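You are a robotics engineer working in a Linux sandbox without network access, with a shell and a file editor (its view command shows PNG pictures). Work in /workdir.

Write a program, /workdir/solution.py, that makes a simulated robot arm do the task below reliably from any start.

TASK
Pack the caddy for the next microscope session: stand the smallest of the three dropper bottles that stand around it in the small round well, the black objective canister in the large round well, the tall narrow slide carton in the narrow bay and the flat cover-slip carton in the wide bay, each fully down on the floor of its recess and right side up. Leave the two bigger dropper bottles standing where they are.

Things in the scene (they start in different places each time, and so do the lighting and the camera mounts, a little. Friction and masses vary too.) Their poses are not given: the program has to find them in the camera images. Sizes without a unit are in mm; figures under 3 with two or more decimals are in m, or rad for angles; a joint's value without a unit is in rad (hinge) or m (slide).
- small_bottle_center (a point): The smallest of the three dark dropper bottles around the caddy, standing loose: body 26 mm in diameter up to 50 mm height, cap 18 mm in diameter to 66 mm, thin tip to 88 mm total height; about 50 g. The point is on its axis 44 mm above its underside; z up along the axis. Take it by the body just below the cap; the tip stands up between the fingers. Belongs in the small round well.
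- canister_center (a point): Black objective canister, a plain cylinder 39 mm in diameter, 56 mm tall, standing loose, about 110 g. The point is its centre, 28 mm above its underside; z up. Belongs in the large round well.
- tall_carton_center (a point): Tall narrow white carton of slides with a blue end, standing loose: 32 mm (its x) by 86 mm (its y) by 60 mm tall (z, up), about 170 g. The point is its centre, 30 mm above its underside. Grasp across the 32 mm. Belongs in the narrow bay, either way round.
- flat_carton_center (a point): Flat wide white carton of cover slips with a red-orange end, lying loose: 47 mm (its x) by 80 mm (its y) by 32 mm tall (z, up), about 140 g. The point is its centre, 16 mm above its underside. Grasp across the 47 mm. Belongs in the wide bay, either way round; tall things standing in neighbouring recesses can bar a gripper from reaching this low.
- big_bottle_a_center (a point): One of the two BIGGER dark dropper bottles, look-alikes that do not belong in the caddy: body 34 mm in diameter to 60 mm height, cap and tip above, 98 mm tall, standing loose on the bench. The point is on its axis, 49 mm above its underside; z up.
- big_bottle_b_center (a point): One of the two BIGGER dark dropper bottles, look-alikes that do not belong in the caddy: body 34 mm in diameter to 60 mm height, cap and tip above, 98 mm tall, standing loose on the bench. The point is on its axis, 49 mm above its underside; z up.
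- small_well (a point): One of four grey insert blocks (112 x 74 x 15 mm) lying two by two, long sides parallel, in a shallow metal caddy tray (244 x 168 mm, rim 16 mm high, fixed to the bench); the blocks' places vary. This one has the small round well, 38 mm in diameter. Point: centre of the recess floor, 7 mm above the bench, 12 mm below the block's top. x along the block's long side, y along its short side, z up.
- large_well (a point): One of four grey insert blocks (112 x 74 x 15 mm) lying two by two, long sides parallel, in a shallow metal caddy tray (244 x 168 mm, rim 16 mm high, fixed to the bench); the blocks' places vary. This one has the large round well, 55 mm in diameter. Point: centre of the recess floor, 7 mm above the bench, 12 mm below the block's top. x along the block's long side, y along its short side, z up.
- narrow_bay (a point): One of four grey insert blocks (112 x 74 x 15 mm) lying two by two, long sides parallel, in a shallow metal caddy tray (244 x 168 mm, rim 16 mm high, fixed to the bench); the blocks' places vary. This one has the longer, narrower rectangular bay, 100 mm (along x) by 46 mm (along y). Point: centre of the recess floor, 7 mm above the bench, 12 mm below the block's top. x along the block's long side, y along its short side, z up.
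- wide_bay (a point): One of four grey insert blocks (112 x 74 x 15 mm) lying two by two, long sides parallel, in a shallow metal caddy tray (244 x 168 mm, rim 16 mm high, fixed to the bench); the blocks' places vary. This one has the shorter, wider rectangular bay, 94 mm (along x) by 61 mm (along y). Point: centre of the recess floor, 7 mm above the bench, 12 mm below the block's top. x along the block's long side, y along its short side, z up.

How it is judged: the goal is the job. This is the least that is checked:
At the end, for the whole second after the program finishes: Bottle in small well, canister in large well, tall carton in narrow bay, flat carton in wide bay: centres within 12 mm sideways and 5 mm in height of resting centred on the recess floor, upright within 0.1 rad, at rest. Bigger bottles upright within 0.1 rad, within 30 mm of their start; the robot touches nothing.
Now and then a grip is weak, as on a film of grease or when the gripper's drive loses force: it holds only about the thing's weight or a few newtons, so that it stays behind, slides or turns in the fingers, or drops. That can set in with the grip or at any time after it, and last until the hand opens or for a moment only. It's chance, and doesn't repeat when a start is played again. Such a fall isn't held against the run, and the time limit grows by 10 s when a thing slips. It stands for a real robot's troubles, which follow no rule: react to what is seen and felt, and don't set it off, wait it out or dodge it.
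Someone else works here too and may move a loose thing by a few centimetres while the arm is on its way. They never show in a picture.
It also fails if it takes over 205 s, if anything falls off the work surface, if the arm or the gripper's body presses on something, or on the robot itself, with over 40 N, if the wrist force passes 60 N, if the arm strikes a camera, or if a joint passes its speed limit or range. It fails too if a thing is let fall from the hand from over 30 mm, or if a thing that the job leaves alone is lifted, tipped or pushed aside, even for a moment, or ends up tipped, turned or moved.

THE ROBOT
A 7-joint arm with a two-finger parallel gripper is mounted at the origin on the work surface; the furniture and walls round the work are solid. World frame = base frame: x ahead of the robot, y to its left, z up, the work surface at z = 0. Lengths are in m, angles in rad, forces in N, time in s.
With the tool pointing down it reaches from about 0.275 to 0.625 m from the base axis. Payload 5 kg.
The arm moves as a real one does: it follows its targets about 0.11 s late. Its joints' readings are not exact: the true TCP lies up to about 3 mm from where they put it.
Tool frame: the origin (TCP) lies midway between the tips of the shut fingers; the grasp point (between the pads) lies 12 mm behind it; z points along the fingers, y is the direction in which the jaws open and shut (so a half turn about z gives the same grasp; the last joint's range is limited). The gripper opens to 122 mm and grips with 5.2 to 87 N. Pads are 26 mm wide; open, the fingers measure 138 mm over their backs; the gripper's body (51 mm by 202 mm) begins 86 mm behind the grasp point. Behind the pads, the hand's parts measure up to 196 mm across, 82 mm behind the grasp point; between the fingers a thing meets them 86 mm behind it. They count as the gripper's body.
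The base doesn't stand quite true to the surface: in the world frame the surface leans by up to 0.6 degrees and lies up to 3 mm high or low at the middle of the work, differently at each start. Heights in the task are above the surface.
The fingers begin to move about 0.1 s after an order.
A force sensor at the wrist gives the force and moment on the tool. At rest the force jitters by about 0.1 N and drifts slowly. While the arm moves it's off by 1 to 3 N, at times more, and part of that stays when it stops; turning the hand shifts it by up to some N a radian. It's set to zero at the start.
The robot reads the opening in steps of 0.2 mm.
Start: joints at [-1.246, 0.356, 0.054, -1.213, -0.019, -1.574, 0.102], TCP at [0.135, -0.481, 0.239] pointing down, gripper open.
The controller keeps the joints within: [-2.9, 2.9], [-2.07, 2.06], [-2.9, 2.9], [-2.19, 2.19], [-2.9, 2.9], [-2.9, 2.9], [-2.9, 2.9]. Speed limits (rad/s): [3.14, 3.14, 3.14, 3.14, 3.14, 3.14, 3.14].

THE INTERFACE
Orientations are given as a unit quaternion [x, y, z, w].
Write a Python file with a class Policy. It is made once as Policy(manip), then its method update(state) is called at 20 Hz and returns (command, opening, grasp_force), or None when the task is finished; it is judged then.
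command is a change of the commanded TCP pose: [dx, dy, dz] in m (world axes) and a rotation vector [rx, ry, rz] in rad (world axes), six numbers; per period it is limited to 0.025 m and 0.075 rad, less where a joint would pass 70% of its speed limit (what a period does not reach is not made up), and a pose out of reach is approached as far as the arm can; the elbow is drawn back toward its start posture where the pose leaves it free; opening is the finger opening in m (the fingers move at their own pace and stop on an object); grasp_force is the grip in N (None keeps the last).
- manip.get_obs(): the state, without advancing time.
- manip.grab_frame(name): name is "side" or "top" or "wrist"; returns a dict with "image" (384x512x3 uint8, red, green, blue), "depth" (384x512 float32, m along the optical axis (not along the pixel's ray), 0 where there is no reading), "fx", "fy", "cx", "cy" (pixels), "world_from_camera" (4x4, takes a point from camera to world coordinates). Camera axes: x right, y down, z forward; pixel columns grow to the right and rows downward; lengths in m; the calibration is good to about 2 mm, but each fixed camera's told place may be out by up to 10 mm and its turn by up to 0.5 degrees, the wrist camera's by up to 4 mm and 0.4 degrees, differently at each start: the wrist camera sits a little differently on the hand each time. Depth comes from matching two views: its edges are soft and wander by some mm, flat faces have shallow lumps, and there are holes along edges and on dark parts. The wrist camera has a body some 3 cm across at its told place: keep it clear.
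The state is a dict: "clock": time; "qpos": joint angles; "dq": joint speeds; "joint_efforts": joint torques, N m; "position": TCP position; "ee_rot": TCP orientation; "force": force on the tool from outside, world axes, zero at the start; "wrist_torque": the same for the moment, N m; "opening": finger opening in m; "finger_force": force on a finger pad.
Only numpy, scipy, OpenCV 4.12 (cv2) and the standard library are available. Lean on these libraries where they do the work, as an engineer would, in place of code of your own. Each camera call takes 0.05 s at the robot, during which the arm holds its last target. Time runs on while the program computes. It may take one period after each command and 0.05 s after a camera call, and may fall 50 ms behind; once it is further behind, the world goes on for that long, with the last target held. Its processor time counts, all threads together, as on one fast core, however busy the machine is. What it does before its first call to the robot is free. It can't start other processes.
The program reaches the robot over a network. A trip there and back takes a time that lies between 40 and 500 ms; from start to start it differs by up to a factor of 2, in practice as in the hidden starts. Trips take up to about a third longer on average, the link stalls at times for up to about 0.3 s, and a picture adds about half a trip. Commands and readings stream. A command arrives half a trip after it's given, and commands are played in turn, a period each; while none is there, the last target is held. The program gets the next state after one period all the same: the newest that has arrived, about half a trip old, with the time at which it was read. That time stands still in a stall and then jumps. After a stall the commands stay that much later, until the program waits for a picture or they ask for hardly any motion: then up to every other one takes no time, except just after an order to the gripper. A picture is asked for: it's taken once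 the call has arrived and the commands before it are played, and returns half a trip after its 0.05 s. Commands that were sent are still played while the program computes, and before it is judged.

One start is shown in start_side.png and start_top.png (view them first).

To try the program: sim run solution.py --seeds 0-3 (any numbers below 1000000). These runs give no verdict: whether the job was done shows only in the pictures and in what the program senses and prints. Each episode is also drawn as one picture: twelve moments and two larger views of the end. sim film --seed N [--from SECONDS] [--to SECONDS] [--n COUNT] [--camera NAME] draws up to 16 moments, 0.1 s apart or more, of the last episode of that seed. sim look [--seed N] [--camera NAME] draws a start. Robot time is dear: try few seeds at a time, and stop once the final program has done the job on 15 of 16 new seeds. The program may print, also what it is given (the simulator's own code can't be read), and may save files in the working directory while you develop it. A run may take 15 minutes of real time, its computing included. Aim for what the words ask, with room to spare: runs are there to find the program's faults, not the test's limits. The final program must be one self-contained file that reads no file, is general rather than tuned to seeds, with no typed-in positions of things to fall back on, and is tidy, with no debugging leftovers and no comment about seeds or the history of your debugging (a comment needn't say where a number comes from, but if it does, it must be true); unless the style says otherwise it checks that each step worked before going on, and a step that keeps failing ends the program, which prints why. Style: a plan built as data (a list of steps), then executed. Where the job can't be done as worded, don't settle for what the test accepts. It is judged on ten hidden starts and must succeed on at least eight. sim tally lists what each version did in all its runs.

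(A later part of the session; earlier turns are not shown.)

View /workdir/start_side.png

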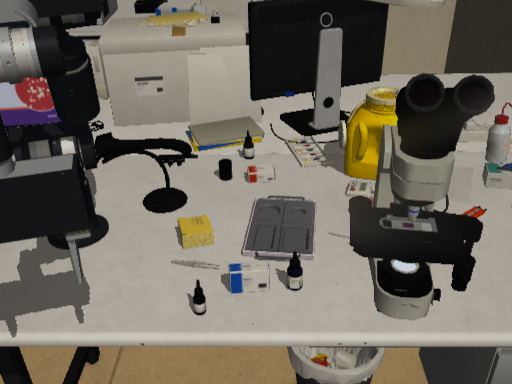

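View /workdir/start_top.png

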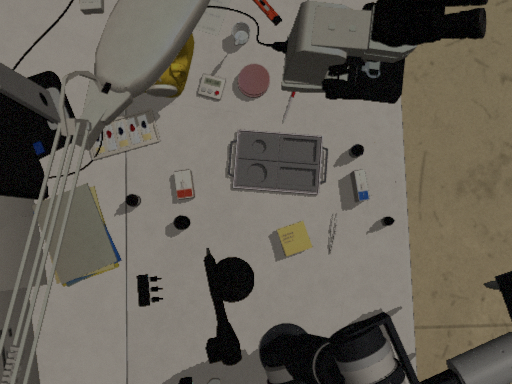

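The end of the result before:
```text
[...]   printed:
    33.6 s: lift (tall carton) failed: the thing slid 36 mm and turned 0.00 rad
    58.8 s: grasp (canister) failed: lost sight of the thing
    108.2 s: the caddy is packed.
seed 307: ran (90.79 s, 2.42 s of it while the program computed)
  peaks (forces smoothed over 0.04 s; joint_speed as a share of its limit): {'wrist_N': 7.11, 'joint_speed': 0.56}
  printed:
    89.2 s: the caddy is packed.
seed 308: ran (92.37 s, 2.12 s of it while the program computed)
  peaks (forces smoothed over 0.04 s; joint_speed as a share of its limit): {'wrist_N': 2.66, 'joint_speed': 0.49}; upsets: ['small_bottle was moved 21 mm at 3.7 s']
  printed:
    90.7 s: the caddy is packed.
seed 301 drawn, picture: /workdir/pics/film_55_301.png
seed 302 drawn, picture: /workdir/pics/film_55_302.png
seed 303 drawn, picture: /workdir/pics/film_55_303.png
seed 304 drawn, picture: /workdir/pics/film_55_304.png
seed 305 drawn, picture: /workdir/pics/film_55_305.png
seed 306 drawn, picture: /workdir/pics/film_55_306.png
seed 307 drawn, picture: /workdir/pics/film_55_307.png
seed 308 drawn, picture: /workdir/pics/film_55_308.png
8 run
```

```bash
cd /workdir && md5sum solution.py && cat solution.py
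```

```bash
cd /workdir && ls; cat ed.py tail.py ev.py sheet.py; head -30 t.py; ls -t data | head; sim tally | tail -30
```

```text
e4854f79c3dee7f921fd40f9e78cc0f0  solution.py
"""Pack the microscope caddy: two cartons, the canister and the smallest dropper bottle.

The job is the list PLAN, which Policy executes step by step. Every step checks its own
result; after a failed step the hand is freed and the thing concerned is started afresh.

The top camera gives a rough layout. Everything precise comes from the wrist camera, by
fitting the known shapes to its depth picture. Poses are 4x4 matrices in the world frame,
and a thing's frame has its origin in the middle of its underside. Units: m, rad, N, s.
"""
from collections import Counter, deque
from contextlib import suppress
from dataclasses import dataclass
from functools import cached_property
from itertools import compress, product

import cv2
import numpy as np
from scipy import ndimage
from scipy.optimize import least_squares
from scipy.spatial.transform import Rotation

PERIOD = 0.05
MAX_FAILURES = 5            # of one step

# Caddy, heights above the bench
CADDY_SIZE = np.array([0.244, 0.168])
HANDLE_LENGTH = 0.035
BLOCK_TOP = 0.019
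RECESS_FLOOR = 0.007
SEARCH_RADIUS = 0.44        # the things stand around the caddy, no farther from it than this

# Hand, in the tool frame
FULL_OPENING = 0.122
PAD_HALF_WIDTH = 0.013
FINGER_THICKNESS = 0.011
FINGER_LENGTH = 0.094
BODY_HALF_SIZE = (0.0255, 0.101)
BODY_EDGE = 0.105           # the edge that the wrist camera sees lies this far behind the TCP
GRIP_FORCE = 15.0
WEAKENING = 3.0             # loss of finger force that counts as the grip giving way

# Arm: each joint's offset from the one before, and its axis
JOINT_OFFSETS = np.array([[0, 0, 0.2304], [0, 0.0656, 0], [0, 0, 0.38], [0, -0.057, 0],
                          [0, 0, 0.3618], [0, -0.0526, 0], [0, 0, 0.348]])
JOINT_AXES = np.array([[0, 0, 1], [0, 1, 0], [0, 0, 1], [0, -1, 0],
                       [0, 0, 1], [0, -1, 0], [0, 0, 1]], float)
JOINT_LIMITS = np.array([2.9, 2.06, 2.9, 2.19, 2.9, 2.9, 2.9])
WRIST_LENGTH = JOINT_OFFSETS[-1, 2]
REACH = (0.275, 0.625)

# Motion
LOOK_HEIGHT = 0.125         # of the fingertips, over the tallest bottle
CARRY_GAP = 0.015           # between a carried thing and the blocks
FREE_SPEED, CARRY_SPEED, NEAR_SPEED, LOWER_SPEED = 0.35, 0.2, 0.09, 0.04
TURN_SPEED = 1.1
BUMP_FORCE = 9.0
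MAX_TOOL_TILT = 0.9

# Pitches of the fingers to a thing's axis, for taking it
ALONG = (0,)
SLANTED = (0.8, -0.8, 1.0, -1.0)
ACROSS = (1.25, -1.25, np.pi / 2, -np.pi / 2)


class StepFailed(Exception):
    """A step did not achieve its aim; the message says why."""


class Slip(StepFailed):
    """The grip weakened or the jaws moved during a move."""


class Bump(StepFailed):
    """A move met resistance, with the tool at the given pose."""

    def __init__(self, force, pose):
        super().__init__(f"the hand bumped into something with {force:.0f} N")
        self.pose = pose


# ---------------------------------------------------------------------------- geometry

def pose_of(position=(0, 0, 0), rotvec=(0, 0, 0)):
    pose = np.eye(4)
    pose[:3, :3] = Rotation.from_rotvec(rotvec).as_matrix()
    pose[:3, 3] = position
    return pose


DOWN = pose_of(rotvec=(np.pi, 0, 0))


def yawed(angle, position=(0, 0, 0)):
    return pose_of(position, (0, 0, angle))


def raised(pose, height):
    return pose_of((0, 0, height)) @ pose


def backed_off(tool, distance):
    return tool @ pose_of((0, 0, -distance))


def to_world(pose, points):
    return points @ pose[:3, :3].T + pose[:3, 3]


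def to_local(pose, points):
    return (points - pose[:3, 3]) @ pose[:3, :3]


def difference(a, b):
    """Shift and rotation vector that take pose a to pose b, in world axes."""
    turn = Rotation.from_matrix(b[:3, :3] @ a[:3, :3].T).as_rotvec()
    return np.r_[b[:3, 3] - a[:3, 3], turn]


def separation(a, b):
    """Distance and angle between two poses."""
    return np.linalg.norm(difference(a, b).reshape(2, 3), axis=1)


def tilt_of(pose):
    return np.arccos(np.clip(pose[2, 2], -1, 1))


def lean_of(pose):
    """Rotation vector that takes the vertical to the pose's z axis."""
    axis = np.cross((0, 0, 1), pose[:3, 2])
    return axis / max(np.linalg.norm(axis), 1e-9) * tilt_of(pose)


def yaw_of(pose):
    level = pose_of(rotvec=-lean_of(pose)) @ pose
    return np.arctan2(level[1, 0], level[0, 0])


def tool_coordinates(tool):
    """Position, yaw and lean; the yaw is unwrapped so as not to cross the last joint's stop."""
    azimuth = np.arctan2(tool[1, 3], tool[0, 3])
    yaw = azimuth + (yaw_of(tool @ DOWN) - azimuth + np.pi) % (2 * np.pi) - np.pi
    return np.r_[tool[:3, 3], yaw, lean_of(tool @ DOWN)[:2]]


def interpolate(a, b, shares):
    start, end = tool_coordinates(a), tool_coordinates(b)
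    return [pose_of(c[:3], (c[4], c[5], 0)) @ yawed(c[3]) @ DOWN
            for c in start + np.outer(shares, end - start)]


def turn_between(a, b):
    return np.linalg.norm((tool_coordinates(b) - tool_coordinates(a))[3:])


def excess_to_distance(excess):
    """Signed distance to a solid, from how far points exceed each of its half sizes."""
    return np.linalg.norm(np.maximum(excess, 0), axis=-1) + np.minimum(excess.max(-1), 0)


class Box:
    """An axis-aligned box between two corners."""

    def __init__(self, low, high):
        self.centre, self.half = np.add(low, high) / 2, np.abs(np.subtract(high, low)) / 2
        self.outline = np.array(list(product(*zip(low, high))))

    def skin(self):
        """Points all over the surface."""
        grid = np.array(list(product(np.linspace(-1, 1, 9), repeat=3)))
        return self.centre + self.half * grid[np.abs(grid).max(1) == 1]

    def distance(self, points):
        return excess_to_distance(np.abs(points - self.centre) - self.half)


class Cylinder:
    """A cylinder standing on the origin."""

    def __init__(self, diameter, height):
        self.half = np.array([diameter, height]) / 2
        self.outline = np.array([(np.cos(a) * diameter / 2, np.sin(a) * diameter / 2, z)
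                                 for a in np.arange(16) * np.pi / 8 for z in (0, height)])

    def skin(self):
        """Points all over the surface."""
        rim = self.outline[1::2]
        return np.vstack([rim * (1, 1, share) for share in np.linspace(0, 1, 7)]
                         + [rim * (share, share, height) for share in (0.1, 0.5) for height in (0, 1)])

    def distance(self, points):
        polar = np.stack([np.hypot(points[:, 0], points[:, 1]), points[:, 2] - self.half[1]], -1)
        return excess_to_distance(np.abs(polar) - self.half)


class Shape:
    """The union of some boxes or cylinders."""

    def __init__(self, *parts):
        self.parts = parts
        self.round = isinstance(parts[0], Cylinder)
        self.outline = np.vstack([part.outline for part in parts])
        self.size = np.ptp(self.outline, axis=0)
        self.middle = np.array([0, 0, self.size[2] / 2])

    def distance(self, pose, points):
        local = to_local(pose, points)
        return np.min([part.distance(local) for part in self.parts], axis=0)

    def centre(self, pose):
        return to_world(pose, self.middle)

    @cached_property
    def skin(self):
        return np.vstack([part.skin() for part in self.parts])

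    def upturned(self, pose):
        return pose @ pose_of((0, 0, self.size[2]), (0, np.pi, 0))

    def span(self, pose):
        """Lowest and highest z."""
        z = to_world(pose, self.outline)[:, 2]
        return z.min(), z.max()


def carton(x, y, z):
    return Shape(Box((-x / 2, -y / 2, 0), (x / 2, y / 2, z)))


def stack(*sections):
    return Shape(*(Cylinder(*section) for section in sections))


def voxel_means(points, size, least=1):
    cells = np.floor(points / size).astype(np.int64) @ (1 << 32, 1 << 16, 1)
    _, index, count = np.unique(cells, return_inverse=True, return_counts=True)
    sums = np.stack([np.bincount(index, points[:, k], len(count)) for k in range(3)], -1)
    return (sums / count[:, None])[count >= least]


def rectangle(points):
    """Centre, (long, short) sides and direction of the long side, as seen from above."""
    centre, sides, angle = cv2.minAreaRect(points[:, :2].astype(np.float32))
    angle = np.radians(angle) + (np.pi / 2 if sides[0] < sides[1] else 0)
    return np.array(centre), np.sort(sides)[::-1], angle


def clusters(points, cell, least):
    """Index arrays of the groups of points that hang together as seen from above."""
    if len(points) < least:
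        return []
    cells = ((points[:, :2] - points[:, :2].min(0)) / cell).astype(int)
    grid = np.zeros(cells.max(0) + 1, bool)
    grid[tuple(cells.T)] = True
    labels = ndimage.label(grid, np.ones((3, 3)))[0][tuple(cells.T)]
    return [np.flatnonzero(labels == k) for k in np.flatnonzero(np.bincount(labels) >= least)]


def within_reach(points, slack=0.0):
    radius = np.hypot(points[..., 0], points[..., 1])
    return (radius > REACH[0] - slack) & (radius < REACH[1] + slack)


# ---------------------------------------------------------------------------- the job

@dataclass(frozen=True)
class Thing:
    name: str
    shape: Shape
    colour: str
    grip_height: float      # of the fingertips above its underside
    recess: tuple           # length and width of the recess it belongs in


# Heights are those the depth camera shows, which rounds off the bottles' shoulders and tips.
BIG_BOTTLE = stack((0.034, 0.051), (0.023, 0.071), (0.008, 0.096))
SMALL_BOTTLE = stack((0.026, 0.041), (0.018, 0.063), (0.006, 0.086))
STAND_IN = stack((0.044, 0.098))        # for a dark thing that only the top camera has seen

# Lowest first, so that nothing already packed is in the hand's way.
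THINGS = (
    Thing("flat carton", carton(0.047, 0.080, 0.033), "red", 0.017, (0.094, 0.061)),
    Thing("tall carton", carton(0.032, 0.086, 0.0595), "blue", 0.020, (0.100, 0.046)),
    Thing("canister", stack((0.039, 0.056)), "dark", 0.020, (0.055, 0.055)),
    Thing("small bottle", SMALL_BOTTLE, "dark", 0.022, (0.038, 0.038)),
)


@dataclass(frozen=True)
class Step:
    action: str             # name of a method of Packer
    thing: Thing = None

    def __str__(self):
        return self.action + (f" ({self.thing.name})" if self.thing else "")


PACKING = ("find", "stand_up", "grasp", "lift", "carry", "set_down", "check_seated")
FINAL_CHECK = [Step("view_caddy")] + [Step("confirm", thing) for thing in THINGS]
PLAN = ([Step("calibrate_camera"), Step("survey_bench"), Step("survey_caddy")]
        + [Step(action, thing) for thing in THINGS for action in PACKING]
        + FINAL_CHECK)


# ---------------------------------------------------------------------------- the robot

def hand_shape(opening, camera):
    """Fingers, body, wrist camera and flange in the tool frame; all but the fingers padded."""
    pad = 0.006
    x, y = np.add(BODY_HALF_SIZE, pad)
    fingers = [Box((-PAD_HALF_WIDTH, side * opening / 2, -FINGER_LENGTH),
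                   (PAD_HALF_WIDTH, side * (opening / 2 + FINGER_THICKNESS), 0))
               for side in (-1, 1)]
    return Shape(*fingers, Box((-x, -y, -0.21), (x, y, pad - FINGER_LENGTH)),
                 Box(camera - (0.045, 0.02, 0.03), camera + 0.015 + pad),
                 Box((-0.04, -0.04, -WRIST_LENGTH - 0.035), (0.04, 0.04, -0.21)))


def forward_kinematics(joints):
    """Tool pose and Jacobian."""
    pose, origins, axes = np.eye(4), [], []
    for offset, axis, angle in zip(JOINT_OFFSETS, JOINT_AXES, joints):
        pose = pose @ pose_of(offset, axis * angle)
        origins.append(pose[:3, 3])
        axes.append(pose[:3, :3] @ axis)
    jacobian = np.vstack([np.cross(axes, pose[:3, 3] - np.array(origins)).T, np.transpose(axes)])
    return pose @ yawed(np.pi), jacobian


class Robot:
    """Motion and gripper primitives: generators that yield one command per period."""

    def __init__(self, manip):
        self.manip = manip
        self.readings = deque(maxlen=12)
        self.sense(manip.get_obs())
        self.target = self.pose             # where the commands sent so far lead
        self.opening = FULL_OPENING
        self.grip = None                    # opening and finger force on a held thing
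        self.posture = np.array(self.state["qpos"])
        self.told_mount = self.mount = None

    def sense(self, state):
        self.state = state
        self.clock = state["clock"]
        self.pose = pose_of(state["position"], Rotation.from_quat(state["ee_rot"]).as_rotvec())
        if not self.readings or self.clock > self.readings[-1][0]:
            self.readings.append((self.clock, self.pose, state["opening"], np.array(state["force"])))

    def command(self, change=np.zeros(6)):
        return change, self.opening, GRIP_FORCE

    def force(self, count=3):
        return np.median([reading[3] for reading in list(self.readings)[-count:]], axis=0)

    def steady(self, span=0.09):
        """Whether hand and jaws have stood still for the last span seconds."""
        for clock, pose, opening, _ in reversed(self.readings):
            if clock <= self.clock - span:
                return (np.all(separation(pose, self.pose) < (0.0005, 0.004))
                        and abs(opening - self.state["opening"]) < 0.0005)
        return False

    def holds_something(self):
        return self.state["opening"] > self.opening + 0.0015 and self.state["finger_force"] > 0.05

    def watch_grip(self):
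        self.grip = self.state["opening"], self.state["finger_force"]

    def grip_changed(self):
        return self.grip is not None and (abs(self.state["opening"] - self.grip[0]) > 0.002
                                          or self.state["finger_force"] < self.grip[1] - WEAKENING)

    def can_reach(self, tool):
        """Whether the arm gets there with its joints clear of their stops and its wrist bent."""
        joints = np.array(self.state["qpos"])
        for pose in interpolate(self.pose, tool, np.minimum(np.arange(1, 13) / 8, 1)):
            reached, jacobian = forward_kinematics(joints)
            inverse = np.linalg.pinv(jacobian)
            drift = (np.eye(7) - inverse @ jacobian) @ (self.posture - joints)
            joints = joints + inverse @ difference(reached, pose) + 0.2 * drift
            if np.any(np.abs(joints) > JOINT_LIMITS - 0.1) or min(-joints[[3, 5]]) < 0.25:
                return False
        return True

    def stream(self, goal, speed):
        """Commands for a straight move that starts and ends gently."""
        distance = separation(self.target, goal)[0]
        turn = turn_between(self.target, goal)
        duration = max(1.5 * distance / speed, 1.5 * turn / TURN_SPEED,
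                       np.sqrt(6 * distance / 0.8), np.sqrt(6 * turn / 4.0))
        t = np.linspace(0, 1, int(duration / PERIOD) + 2)[1:]
        for pose in interpolate(self.target, goal, t * t * (3 - 2 * t)):
            change, self.target = difference(self.target, pose), pose
            yield self.command(change)

    def settle(self, start):
        """Wait for the arm, which began at start, to arrive; readings lag the commands."""
< truncated lines 400-1132 >
...(self, goals):
        """The best tool pose for putting the held thing at one of the goals, and that goal."""
        hand, options = self.hand(self.robot.state["opening"] + 0.02), []
        for goal in goals:
            tool = goal @ np.linalg.inv(self.hold)
            on_bench = not self.scene.over_caddy(goal[:3, 3])
            gap = min(self.scene.clearance(tool, hand, caddy=on_bench), 0.015)
            if gap > 0.002 and tilt_of(tool @ DOWN) < MAX_TOOL_TILT + 0.2:
                cost = (0.003 * turn_between(self.robot.target, tool) - gap
                        + 0.02 * separation(self.robot.target, tool)[0])
                options.append((cost, tool, goal))
        return self.best_of(options)

    def bring_over(self, thing, goals, height):
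        """Carry the held thing until it is seen to hang at a height right over a goal."""
        robot, scene = self.robot, self.scene
        tool, self.goal = self.placing(goals)
        for _ in range(6):
            above = raised(self.goal @ np.linalg.inv(self.hold), height)
            if separation(raised(tool, height), above)[1] > 0.4:
                raise StepFailed("the thing has turned in the fingers")
            if np.all(separation(robot.target, above) < (0.004, 0.03)):
                return
            try:
                yield from self.travel(above)
            except (Slip, Bump) as trouble:
                print(f"{robot.clock:.1f} s: while carrying the {thing.name}, {trouble}")
            slide, _ = self.check_hold(thing)
            if slide > 0.006 and scene.gap_below(thing.shape, scene.pose[thing]) < 0.004:
                raise StepFailed("the thing has slid down through the fingers")
        raise StepFailed("the thing keeps shifting in the fingers")

    def lower_and_release(self, thing, floor):
        """Lower the thing onto a floor this high above the bench, let go and back away."""
        robot = self.robot
        bench = self.scene.view.bench(self.goal[:3, 3])
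        goal = raised(self.goal, bench + floor - thing.shape.span(self.goal)[0])
        tool = goal @ np.linalg.inv(self.hold)
        try:
            yield from robot.move(raised(tool, robot.target[2, 3] - tool[2, 3]), raised(tool, 0.0008),
                                  speed=LOWER_SPEED)
        except Bump as bump:
            if bump.pose[2, 3] > tool[2, 3] + 0.003:
                raise
        self.scene.pose[thing] = goal
        yield from self.release(thing)

    def release(self, thing):
        """Open the jaws a little and draw the fingers back until they are clear of the thing."""
        robot = self.robot
        self.held = None
        yield from robot.jaws(min(max(robot.state["opening"], thing.shape.size[0]) + 0.018, FULL_OPENING))
        outline = to_world(self.scene.pose[thing], thing.shape.outline)
        depth = -to_local(robot.target, outline)[:, 2].min()
        yield from robot.move(backed_off(robot.target, max(depth, 0) + 0.02), speed=CARRY_SPEED)

    def vacant_spots(self, shape):
        """Spots where things stood before and that are free now, nearest first."""
        scene = self.scene
        room = np.linalg.norm(shape.size) / 2 + 0.005
        taken = scene.solid_points()
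        taken = taken[taken[:, 2] > scene.view.bench(taken) + 0.012, :2]
        spots = [spot for spot in self.free_spots if np.linalg.norm(taken - spot[:2], axis=1).min() > room]
        return sorted(spots, key=lambda spot: np.linalg.norm(spot - self.robot.pose[:3, 3]))

    def put_on_bench(self, thing, goals):
        """Put the held thing down in one of the goal poses, and find it there."""
        yield from self.bring_over(thing, goals, BLOCK_TOP + CARRY_GAP)
        yield from self.lower_and_release(thing, 0.0)
        yield from self.search(thing)

    def lay_within_reach(self, thing):
        """Move a lying thing to where the hand has room to take it at a slant."""
        shape = thing.shape
        yield from self.take(thing, ACROSS)
        yield from self.lift(thing)
        lying = self.scene.pose[thing]
        upmost = lying[:3, np.argmax(np.abs(lying[2, :3]))]
        level = Rotation.align_vectors([(0, 0, np.sign(upmost[2]))], [upmost])[0]
        lying = pose_of(rotvec=level.as_rotvec()) @ lying
        goals = []
        for spot in self.vacant_spots(shape):
            for turn in np.arange(8) * np.pi / 4:
                goal = yawed(turn) @ lying
                shift = np.r_[spot[:2] - shape.centre(goal)[:2], spot[2] - shape.span(goal)[0]]
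                goals.append(pose_of(shift) @ goal)
            # Only headings with feasible neighbours, so that a little error does not matter.
            feasible = np.array([self.can_grasp(thing, goal, SLANTED[:2]) for goal in goals])
            goals = list(compress(goals, feasible & np.roll(feasible, 1) & np.roll(feasible, -1)))
            if goals:
                break
        yield from self.put_on_bench(thing, goals)

    def seating_fault(self, thing):
        """What keeps the thing, as last seen, from counting as packed; None if nothing does."""
        pose = self.scene.pose[thing]
        offset = np.linalg.norm(thing.shape.centre(pose)[:2] - self.scene.recess[thing][:2, 3])
        height = pose[2, 3] - self.scene.view.bench(pose[:3, 3]) - RECESS_FLOOR
        if offset > 0.009 or abs(height) > 0.0035 or tilt_of(pose) > 0.09:
            return (f"the thing sits {1000 * offset:.0f} mm aside, {1000 * height:.0f} mm high "
                    f"and tilted by {tilt_of(pose):.2f} rad")
        return None

    # ---- actions

    def calibrate_camera(self, _):
        robot = self.robot
        yield robot.command()
        frame = robot.grab("wrist")
        camera = frame["world_from_camera"]
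        shift = camera_shift(View(frame, camera), robot.pose, robot.state["opening"])
        if not np.linalg.norm(shift) < 0.01:
            raise StepFailed("the hand is not where the wrist camera should see it")
        robot.told_mount = np.linalg.inv(robot.pose) @ camera
        robot.mount = pose_of(shift) @ robot.told_mount

    def survey_bench(self, _):
        """Note the obstacles and the caddy's rough place."""
        yield self.robot.command()
        scene, view = self.scene, self.look_from_top()
        scene.caddy = find_caddy(view)
        if scene.caddy is None:
            raise StepFailed("the top camera does not show the caddy")
        self.renew_leads(view)

        solid = (view.valid & (view.height > 0.025)
                 & (cv2.morphologyEx(view.depth, cv2.MORPH_GRADIENT, np.ones((3, 3))) < 0.04))
        points = np.c_[view.points[solid][:, :2], view.height[solid]]
        tcp = self.robot.pose[:2, 3]
        along = np.clip(points[:, :2] @ tcp / (tcp @ tcp), 0, 1)
        arm = (np.linalg.norm(points[:, :2] - np.outer(along, tcp), axis=1) < 0.17) & (points[:, 2] > 0.1)
        scene.obstacles = voxel_means(points[within_reach(points, 0.25) & ~arm], 0.01)
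        view.plane = np.zeros(3)        # the wrist camera will measure the bench better
        scene.view = view

    def view_caddy(self, _):
        caddy = self.scene.caddy
        across = caddy[:2, 1] * np.sign(caddy[:2, 1] @ caddy[:2, 3])
        yield from self.hover_over(caddy[:2, 3] - 0.06 * across, np.arctan2(across[1], across[0]))
        self.look()

    def survey_caddy(self, _):
        """Measure the four recesses."""
        scene = self.scene
        yield from self.view_caddy(None)
        view = scene.view
        found = find_recesses(view, scene.caddy[:2, 3])
        recesses = {}
        for thing in THINGS:
            matches = [entry for entry in found if np.abs(entry[1] - thing.recess).max() < 0.006]
            if len(matches) != 1:
                if (closer := find_caddy(view)) is not None:
                    scene.caddy = closer        # for a better view at the next try
                raise StepFailed(f"the recess for the {thing.name} is not to be seen")
            recesses[thing] = matches[0]
        angle = np.angle(sum(np.exp(2j * entry[2]) for thing, entry in recesses.items()
                             if not thing.shape.round)) / 2
        middle = np.mean([entry[0] for entry in recesses.values()], axis=0)
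        scene.caddy = yawed(angle, (*middle, view.bench(middle)))
        scene.recess = {thing: yawed(angle + np.pi / 2, (*centre, view.bench(centre) + RECESS_FLOOR))
                        for thing, (centre, _, _) in recesses.items()}
        caddy = view.sharp & (view.height > 0.004) & scene.over_caddy(view.points)
        scene.caddy_points = voxel_means(view.points[caddy], 0.006)
        scene.obstacles = scene.obstacles[~scene.over_caddy(scene.obstacles)]
        self.leads = [lead for lead in self.leads if not scene.over_caddy(np.r_[lead[0], 0], handles=False)]
        scene.unseen = [pose_of((*place, view.bench(place))) for place, things in self.leads
                        if any(thing.shape.round for thing in things)]

    def find(self, thing):
        """Locate the thing. Returns whether it is packed already, having dropped into its recess."""
        yield from self.search(thing)
        return self.seating_fault(thing) is None

    def search(self, thing):
        """Look where the thing was last seen, then wherever the top camera shows its like."""
        scene = self.scene
        scene.subject = None
        if thing in scene.pose:
            last = thing.shape.centre(scene.pose[thing])[:2]
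            for place in (last, last * (1 - 0.07 / np.linalg.norm(last))):      # and behind the hand
                yield from self.hover_over(place)
                if self.spot(thing) is not None:
                    return
            self.renew_leads(self.look_from_top())
        places = [place for place, things in self.leads if thing in things]
        for place in sorted(places, key=lambda place: np.linalg.norm(place - scene.caddy[:2, 3])):
            if any(np.linalg.norm(place - pose[:2, 3]) < 0.03 for _, pose in scene.known_besides(thing)):
                continue
            try:
                yield from self.hover_over(place)
            except StepFailed:
                continue
            if self.spot(thing) is not None:
                return
        with suppress(StepFailed):
            yield from self.view_caddy(None)        # uncovers the bench to either side
        self.renew_leads(self.look_from_top())
        scene.pose.pop(thing, None)
        raise StepFailed("the thing is nowhere to be seen")

    def stand_up(self, thing):
        """If the thing has fallen over, take it at a slant and stand it on the bench."""
        pose = self.scene.pose[thing]
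        if tilt_of(pose) < 0.1 or (tilt_of(pose) < 0.7 and self.can_grasp(thing, pose, ALONG)):
            return
        if not self.can_grasp(thing, pose, SLANTED):
            yield from self.lay_within_reach(thing)
        yield from self.take(thing, SLANTED)
        yield from self.lift(thing)
        yield from self.put_on_bench(thing, [yawed(turn, spot) for spot in self.vacant_spots(thing.shape)
                                             for turn in np.arange(12) * np.pi / 6])
        if tilt_of(self.scene.pose[thing]) > 0.1:
            raise StepFailed("the thing did not stay standing")

    def grasp(self, thing):
        yield from self.take(thing, ALONG)

    def lift(self, thing):
        bottom = thing.shape.span(self.scene.pose[thing])[0]
        height = max(self.scene.caddy[2, 3] + BLOCK_TOP - bottom, 0) + CARRY_GAP
        yield from self.robot.move(raised(self.robot.target, height), speed=NEAR_SPEED)
        slide, turn = self.check_hold(thing)
        if slide > 0.008 or turn > 0.25:
            raise StepFailed(f"the thing slid {1000 * slide:.0f} mm and turned {turn:.2f} rad")
        if self.robot.state["finger_force"] < GRIP_FORCE - WEAKENING:
            raise StepFailed("the grip is weak")

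    def carry(self, thing):
        spins = np.arange(24) * np.pi / 12 if thing.shape.round else (0, np.pi)
        yield from self.bring_over(thing, [self.scene.recess[thing] @ yawed(spin) for spin in spins],
                                   BLOCK_TOP - RECESS_FLOOR + CARRY_GAP)

    def set_down(self, thing):
        yield from self.lower_and_release(thing, RECESS_FLOOR)

    def check_seated(self, thing):
        self.look()
        yield from self.confirm(thing)

    def confirm(self, thing):
        """Check in the latest view that the thing stands on the floor of its recess."""
        pose = self.scene.recognise(thing)
        yield self.robot.command()
        if pose is None:
            raise StepFailed("the thing is not to be seen in its recess")
        self.scene.pose[thing], self.scene.subject = pose, None
        if fault := self.seating_fault(thing):
            raise StepFailed(fault)

    def free_hand(self, thing):
        """After a failure: put down whatever is still in the fingers, and back away."""
        robot, scene = self.robot, self.scene
        if self.held:
            try:
                self.check_hold(thing)
            except StepFailed:
                fallen = scene.recognise(thing)
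                scene.pose[thing] = robot.pose @ self.hold if fallen is None else fallen
            robot.grip = None
            if robot.holds_something():
                gap = scene.gap_below(thing.shape, scene.pose[thing])
                with suppress(Bump):
                    yield from robot.move(raised(robot.target, -gap), speed=LOWER_SPEED / 2)
        if self.held or (thing in scene.pose and separation(robot.pose, scene.pose[thing])[0] < 0.12):
            with suppress(Bump):
                yield from self.release(thing)


class Policy:
    def __init__(self, manip):
        self.robot = Robot(manip)
        self.packer = Packer(self.robot)
        self.commands = self.execute(PLAN)

    def update(self, state):
        self.robot.sense(state)
        return next(self.commands, None)

    def execute(self, plan):
        """Do the first step that is not done yet, until none is left."""
        done, failures = set(), Counter()
        while step := next((step for step in plan if step not in done), None):
            packing = {Step(action, step.thing) for action in PACKING}
            try:
                already_packed = yield from getattr(self.packer, step.action)(step.thing)
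                done |= packing if already_packed else {step}
            except StepFailed as reason:
                print(f"{self.robot.clock:.1f} s: {step} failed: {reason}")
                failures[step] += 1
                if step.thing:
                    done -= packing | set(FINAL_CHECK)
                    yield from self.packer.free_hand(step.thing)
                if failures[step] == MAX_FAILURES:
                    print(f"Giving up: {step} has failed {MAX_FAILURES} times, last because {reason}.")
                    return
        print(f"{self.robot.clock:.1f} s: the caddy is packed.")
```

```text
data
dev.py
dev2.py
dev3.py
drop.py
ed.py
ev.py
m.png
m1.png
m2.png
m3.png
off.py
out.txt
pics
probe0.py
probe1.py
replay.py
sheet.py
solution.py
start_side.png
start_top.png
t.py
t2.py
t3.py
tail.py
topple.py
tr.py
viz.py
class Ed:
    def __enter__(s): s.s=open('solution.py').read(); return s
    def __exit__(s,t,*a):
        if t is None: open('solution.py','w').write(s.s); open('dev.py','w').write(s.s+open('tail.py').read())
    def rep(s,a,b):
        assert s.s.count(a)==1,(s.s.count(a),a); s.s=s.s.replace(a,b)
    def between(s,a,b,new):
        i=s.s.index(a); j=s.s.index(b,i); s.s=s.s[:i]+new+s.s[j:]

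# ---- dev instrumentation
import pickle as _pk, os as _os, time as _time
np.set_printoptions(precision=4, suppress=True, linewidth=200)
_LOG=[]; _FR=[]; _EV=[]
def _wrap(name):
    f=getattr(Packer,name)
    def g(self,th):
        _EV.append((self.robot.clock,name,th.name if th else None))
        if name in ('find','grasp','carry','set_down','check_seated','survey_caddy'): print(f'{self.robot.clock:.1f} > {name}', th.name if th else '')
        return (yield from f(self,th))
    setattr(Packer,name,g)
for _n in {s.action for s in PLAN}: _wrap(_n)
_grab=Robot.grab
def _g(self,c):
    f=_grab(self,c); d=dict(f); d['st']=self.state; d['name']=c; d['ev']=_EV[-1]; d['order']=self.opening; _FR.append(d); return f
Robot.grab=_g
_ch=Packer.check_hold
def _c(self,th):
    b=self.hold; r=_ch(self,th)
    print(f'   hold[{len(_FR)-1}] d',np.round(1000*(th.shape.centre(self.hold)-th.shape.centre(b)),1),'turn %.3f'%r[1],'c',np.round(1000*th.shape.centre(self.hold),1),'match %.2f'%self.scene.view.match(th.shape,self.scene.pose[th]),'op %.1f ff %.1f'%(1000*self.robot.state['opening'],self.robot.state['finger_force']))
    return r
Packer.check_hold=_c
_sf=Packer.seating_fault
def _s(self,th):
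    r=_sf(self,th); p=self.scene.pose[th]
    l=np.linalg.inv(self.scene.recess[th])@p
    if _EV[-1][1]!='find': print(f'   seat[{len(_FR)-1}]',th.name,np.round(1000*l[:2,3],1),'h %.1f'%(1000*(p[2,3]-self.scene.view.bench(p[:3,3])-RECESS_FLOOR)),'tilt %.2f'%tilt_of(p),'' if th.shape.round else 'yaw %.3f'%((yaw_of(l)+np.pi/2)%np.pi-np.pi/2))
    return r
Packer.seating_fault=_s
_up=Policy.update
def _u(self,st):
    try: c=_up(self,st)
    except Exception:
        import traceback; print(traceback.format_exc()); c=None
    _LOG.append((st,self.robot.target,self.robot.opening,_EV[-1] if _EV else None))
    if st['clock']>203 and c is not None: print('DEV CUT'); c=None
    if c is None:
        n=f'data/r{int(_time.time()*10)%10**7}.pkl'; print('saved',n)
        sc=self.packer.scene
        for _i,_f in enumerate(_FR): _pk.dump(_f,open(n+f'.{_i}','wb'))
        _pk.dump((len(_FR),_LOG,dict(caddy=sc.caddy,recess={k.name:v for k,v in sc.recess.items()})),open(n,'wb'))
    return c
Policy.update=_u
import sys
from viz import *
fr,log,ex=load(sys.argv[1])
for i,f in enumerate(fr): print(i,f['name'],'%.1f'%f['st']['clock'],f['ev'][1:],f['st']['position'],f['st']['qpos'][6].round(2),round(f['st']['opening'],3))
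print(sorted([(round(float(np.linalg.norm(l[0]['force'])),1),round(l[0]['clock'],1)) for l in log])[-8:])
import sys
from viz import *
fr,log,ex=load(sys.argv[1])
idx=[int(a) for a in sys.argv[2].split(',')] if len(sys.argv)>2 else range(len(fr))
dep=len(sys.argv)>3
ims=[]
for i in idx:
    f=fr[i]; im=f['image'][:300,:,::-1].copy(); cv2.putText(im,f"{i} {f['st']['clock']:.1f} {f['ev'][1]}",(5,295),0,0.6,(0,255,255),2); ims.append(im)
    if dep: ims.append(zimg(f,-0.01,0.12)[:300])
n=4 if len(ims)<=16 else 6
while len(ims)%n: ims.append(ims[0]*0)
m=np.vstack([np.hstack(ims[a:a+n]) for a in range(0,len(ims),n)])
cv2.imwrite('m.png',cv2.resize(m,None,fx=1900/m.shape[1],fy=1900/m.shape[1],interpolation=cv2.INTER_AREA))
from solution import *
from viz import load
import glob,time
np.set_printoptions(precision=3,suppress=True,linewidth=200)
class M:
    def get_obs(s): return s.f['st']
    def grab_frame(s,n): return s.f
for path in sorted(glob.glob('data/r*.pkl')):
  fr,log,ex=load(path)
  m=M(); m.f=fr[0]; r=Robot(m); p=Packer(r); list(p.calibrate_camera(None)); m.f=fr[1]; list(p.survey_bench(None))
  m.f=fr[2]; p.view_caddy=lambda _:iter(()); p.look(); list(p.survey_caddy(None)); out=[]; sc=[]; t=time.time(); n=0
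  for i,f in enumerate(fr[3:],3):
    if f['name']!='wrist' or f['st']['finger_force']>0.5 or f['ev'][1] not in ('find','check_seated','view_caddy'): continue
    m.f=f; n+=1
    for th in [t for t in THINGS if f['ev'][2] in (t.name,None)]:
        q=p.spot(th)
        if q is None: out.append((i,f['ev'][1][0],th.name[0]))
    for g in p.scene.small_groups(p.scene.loose_points(None),BIG_BOTTLE):
        b,q=p.scene.standing_fit(BIG_BOTTLE,g); s,_=p.scene.standing_fit(SMALL_BOTTLE,g)
        if max(b,s)>0.4 and p.scene.view.shows_whole(BIG_BOTTLE,q,0.9): sc.append((round(float(b),2),round(float(s),2)))
  print(path[5:13],[b[:2,3].round(2).tolist() for b in p.scene.big_bottles],out,sc)
r2228300.pkl
r2228300.pkl.10
r2228300.pkl.9
r2228300.pkl.8
r2228300.pkl.7
r2228300.pkl.6
r2228300.pkl.5
r2228300.pkl.4
r2228300.pkl.3
r2228300.pkl.2
versions 1-7: 14 runs
version 8, dev2.py: 3 runs, on seeds 8-10; peak wrist force 7 N, highest fall 52 mm, largest shift of a thing to be left alone 1 mm
version 9, dev2.py: 2 runs, on seeds 8-9; peak wrist force 7 N, highest fall 64 mm, largest shift of a thing to be left alone 1 mm
version 10, dev3.py: 2 runs, on seeds 10-11; peak wrist force 35 N, highest fall 12 mm, largest shift of a thing to be left alone 1 mm
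version 11, dev2.py: 1 runs, on seeds 8; peak wrist force 6 N, highest fall 22 mm, largest shift of a thing to be left alone 1 mm
version 12, dev3.py: 3 runs, on seeds 12-14; peak wrist force 24 N, highest fall 67 mm, largest shift of a thing to be left alone 1 mm
version 13, dev3.py: 1 runs, on seeds 12; peak wrist force 6 N, highest fall 63 mm, largest shift of a thing to be left alone 1 mm
version 14, dev2.py: 2 runs, on seeds 15-16; peak wrist force 9 N, highest fall 44 mm, largest shift of a thing to be left alone 0 mm
version 15, solution.py: 8 runs, on seeds 101-108; peak wrist force 11 N, highest fall 0 mm, largest shift of a thing to be left alone 1 mm
version 16, dev2.py: 1 runs, on seeds 106; peak wrist force 10 N, highest fall 0 mm, largest shift of a thing to be left alone 1 mm
version 17, solution.py: 9 runs, on seeds 106,201-208; peak wrist force 12 N, highest fall 10 mm, largest shift of a thing to be left alone 1 mm
version 18, dev2.py: 1 runs, on seeds 207; peak wrist force 2 N, highest fall 0 mm, largest shift of a thing to be left alone 0 mm
version 19, solution.py as it stands: 8 runs, on seeds 301-308; peak wrist force 16 N, highest fall 0 mm, largest shift of a thing to be left alone 1 mm
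```

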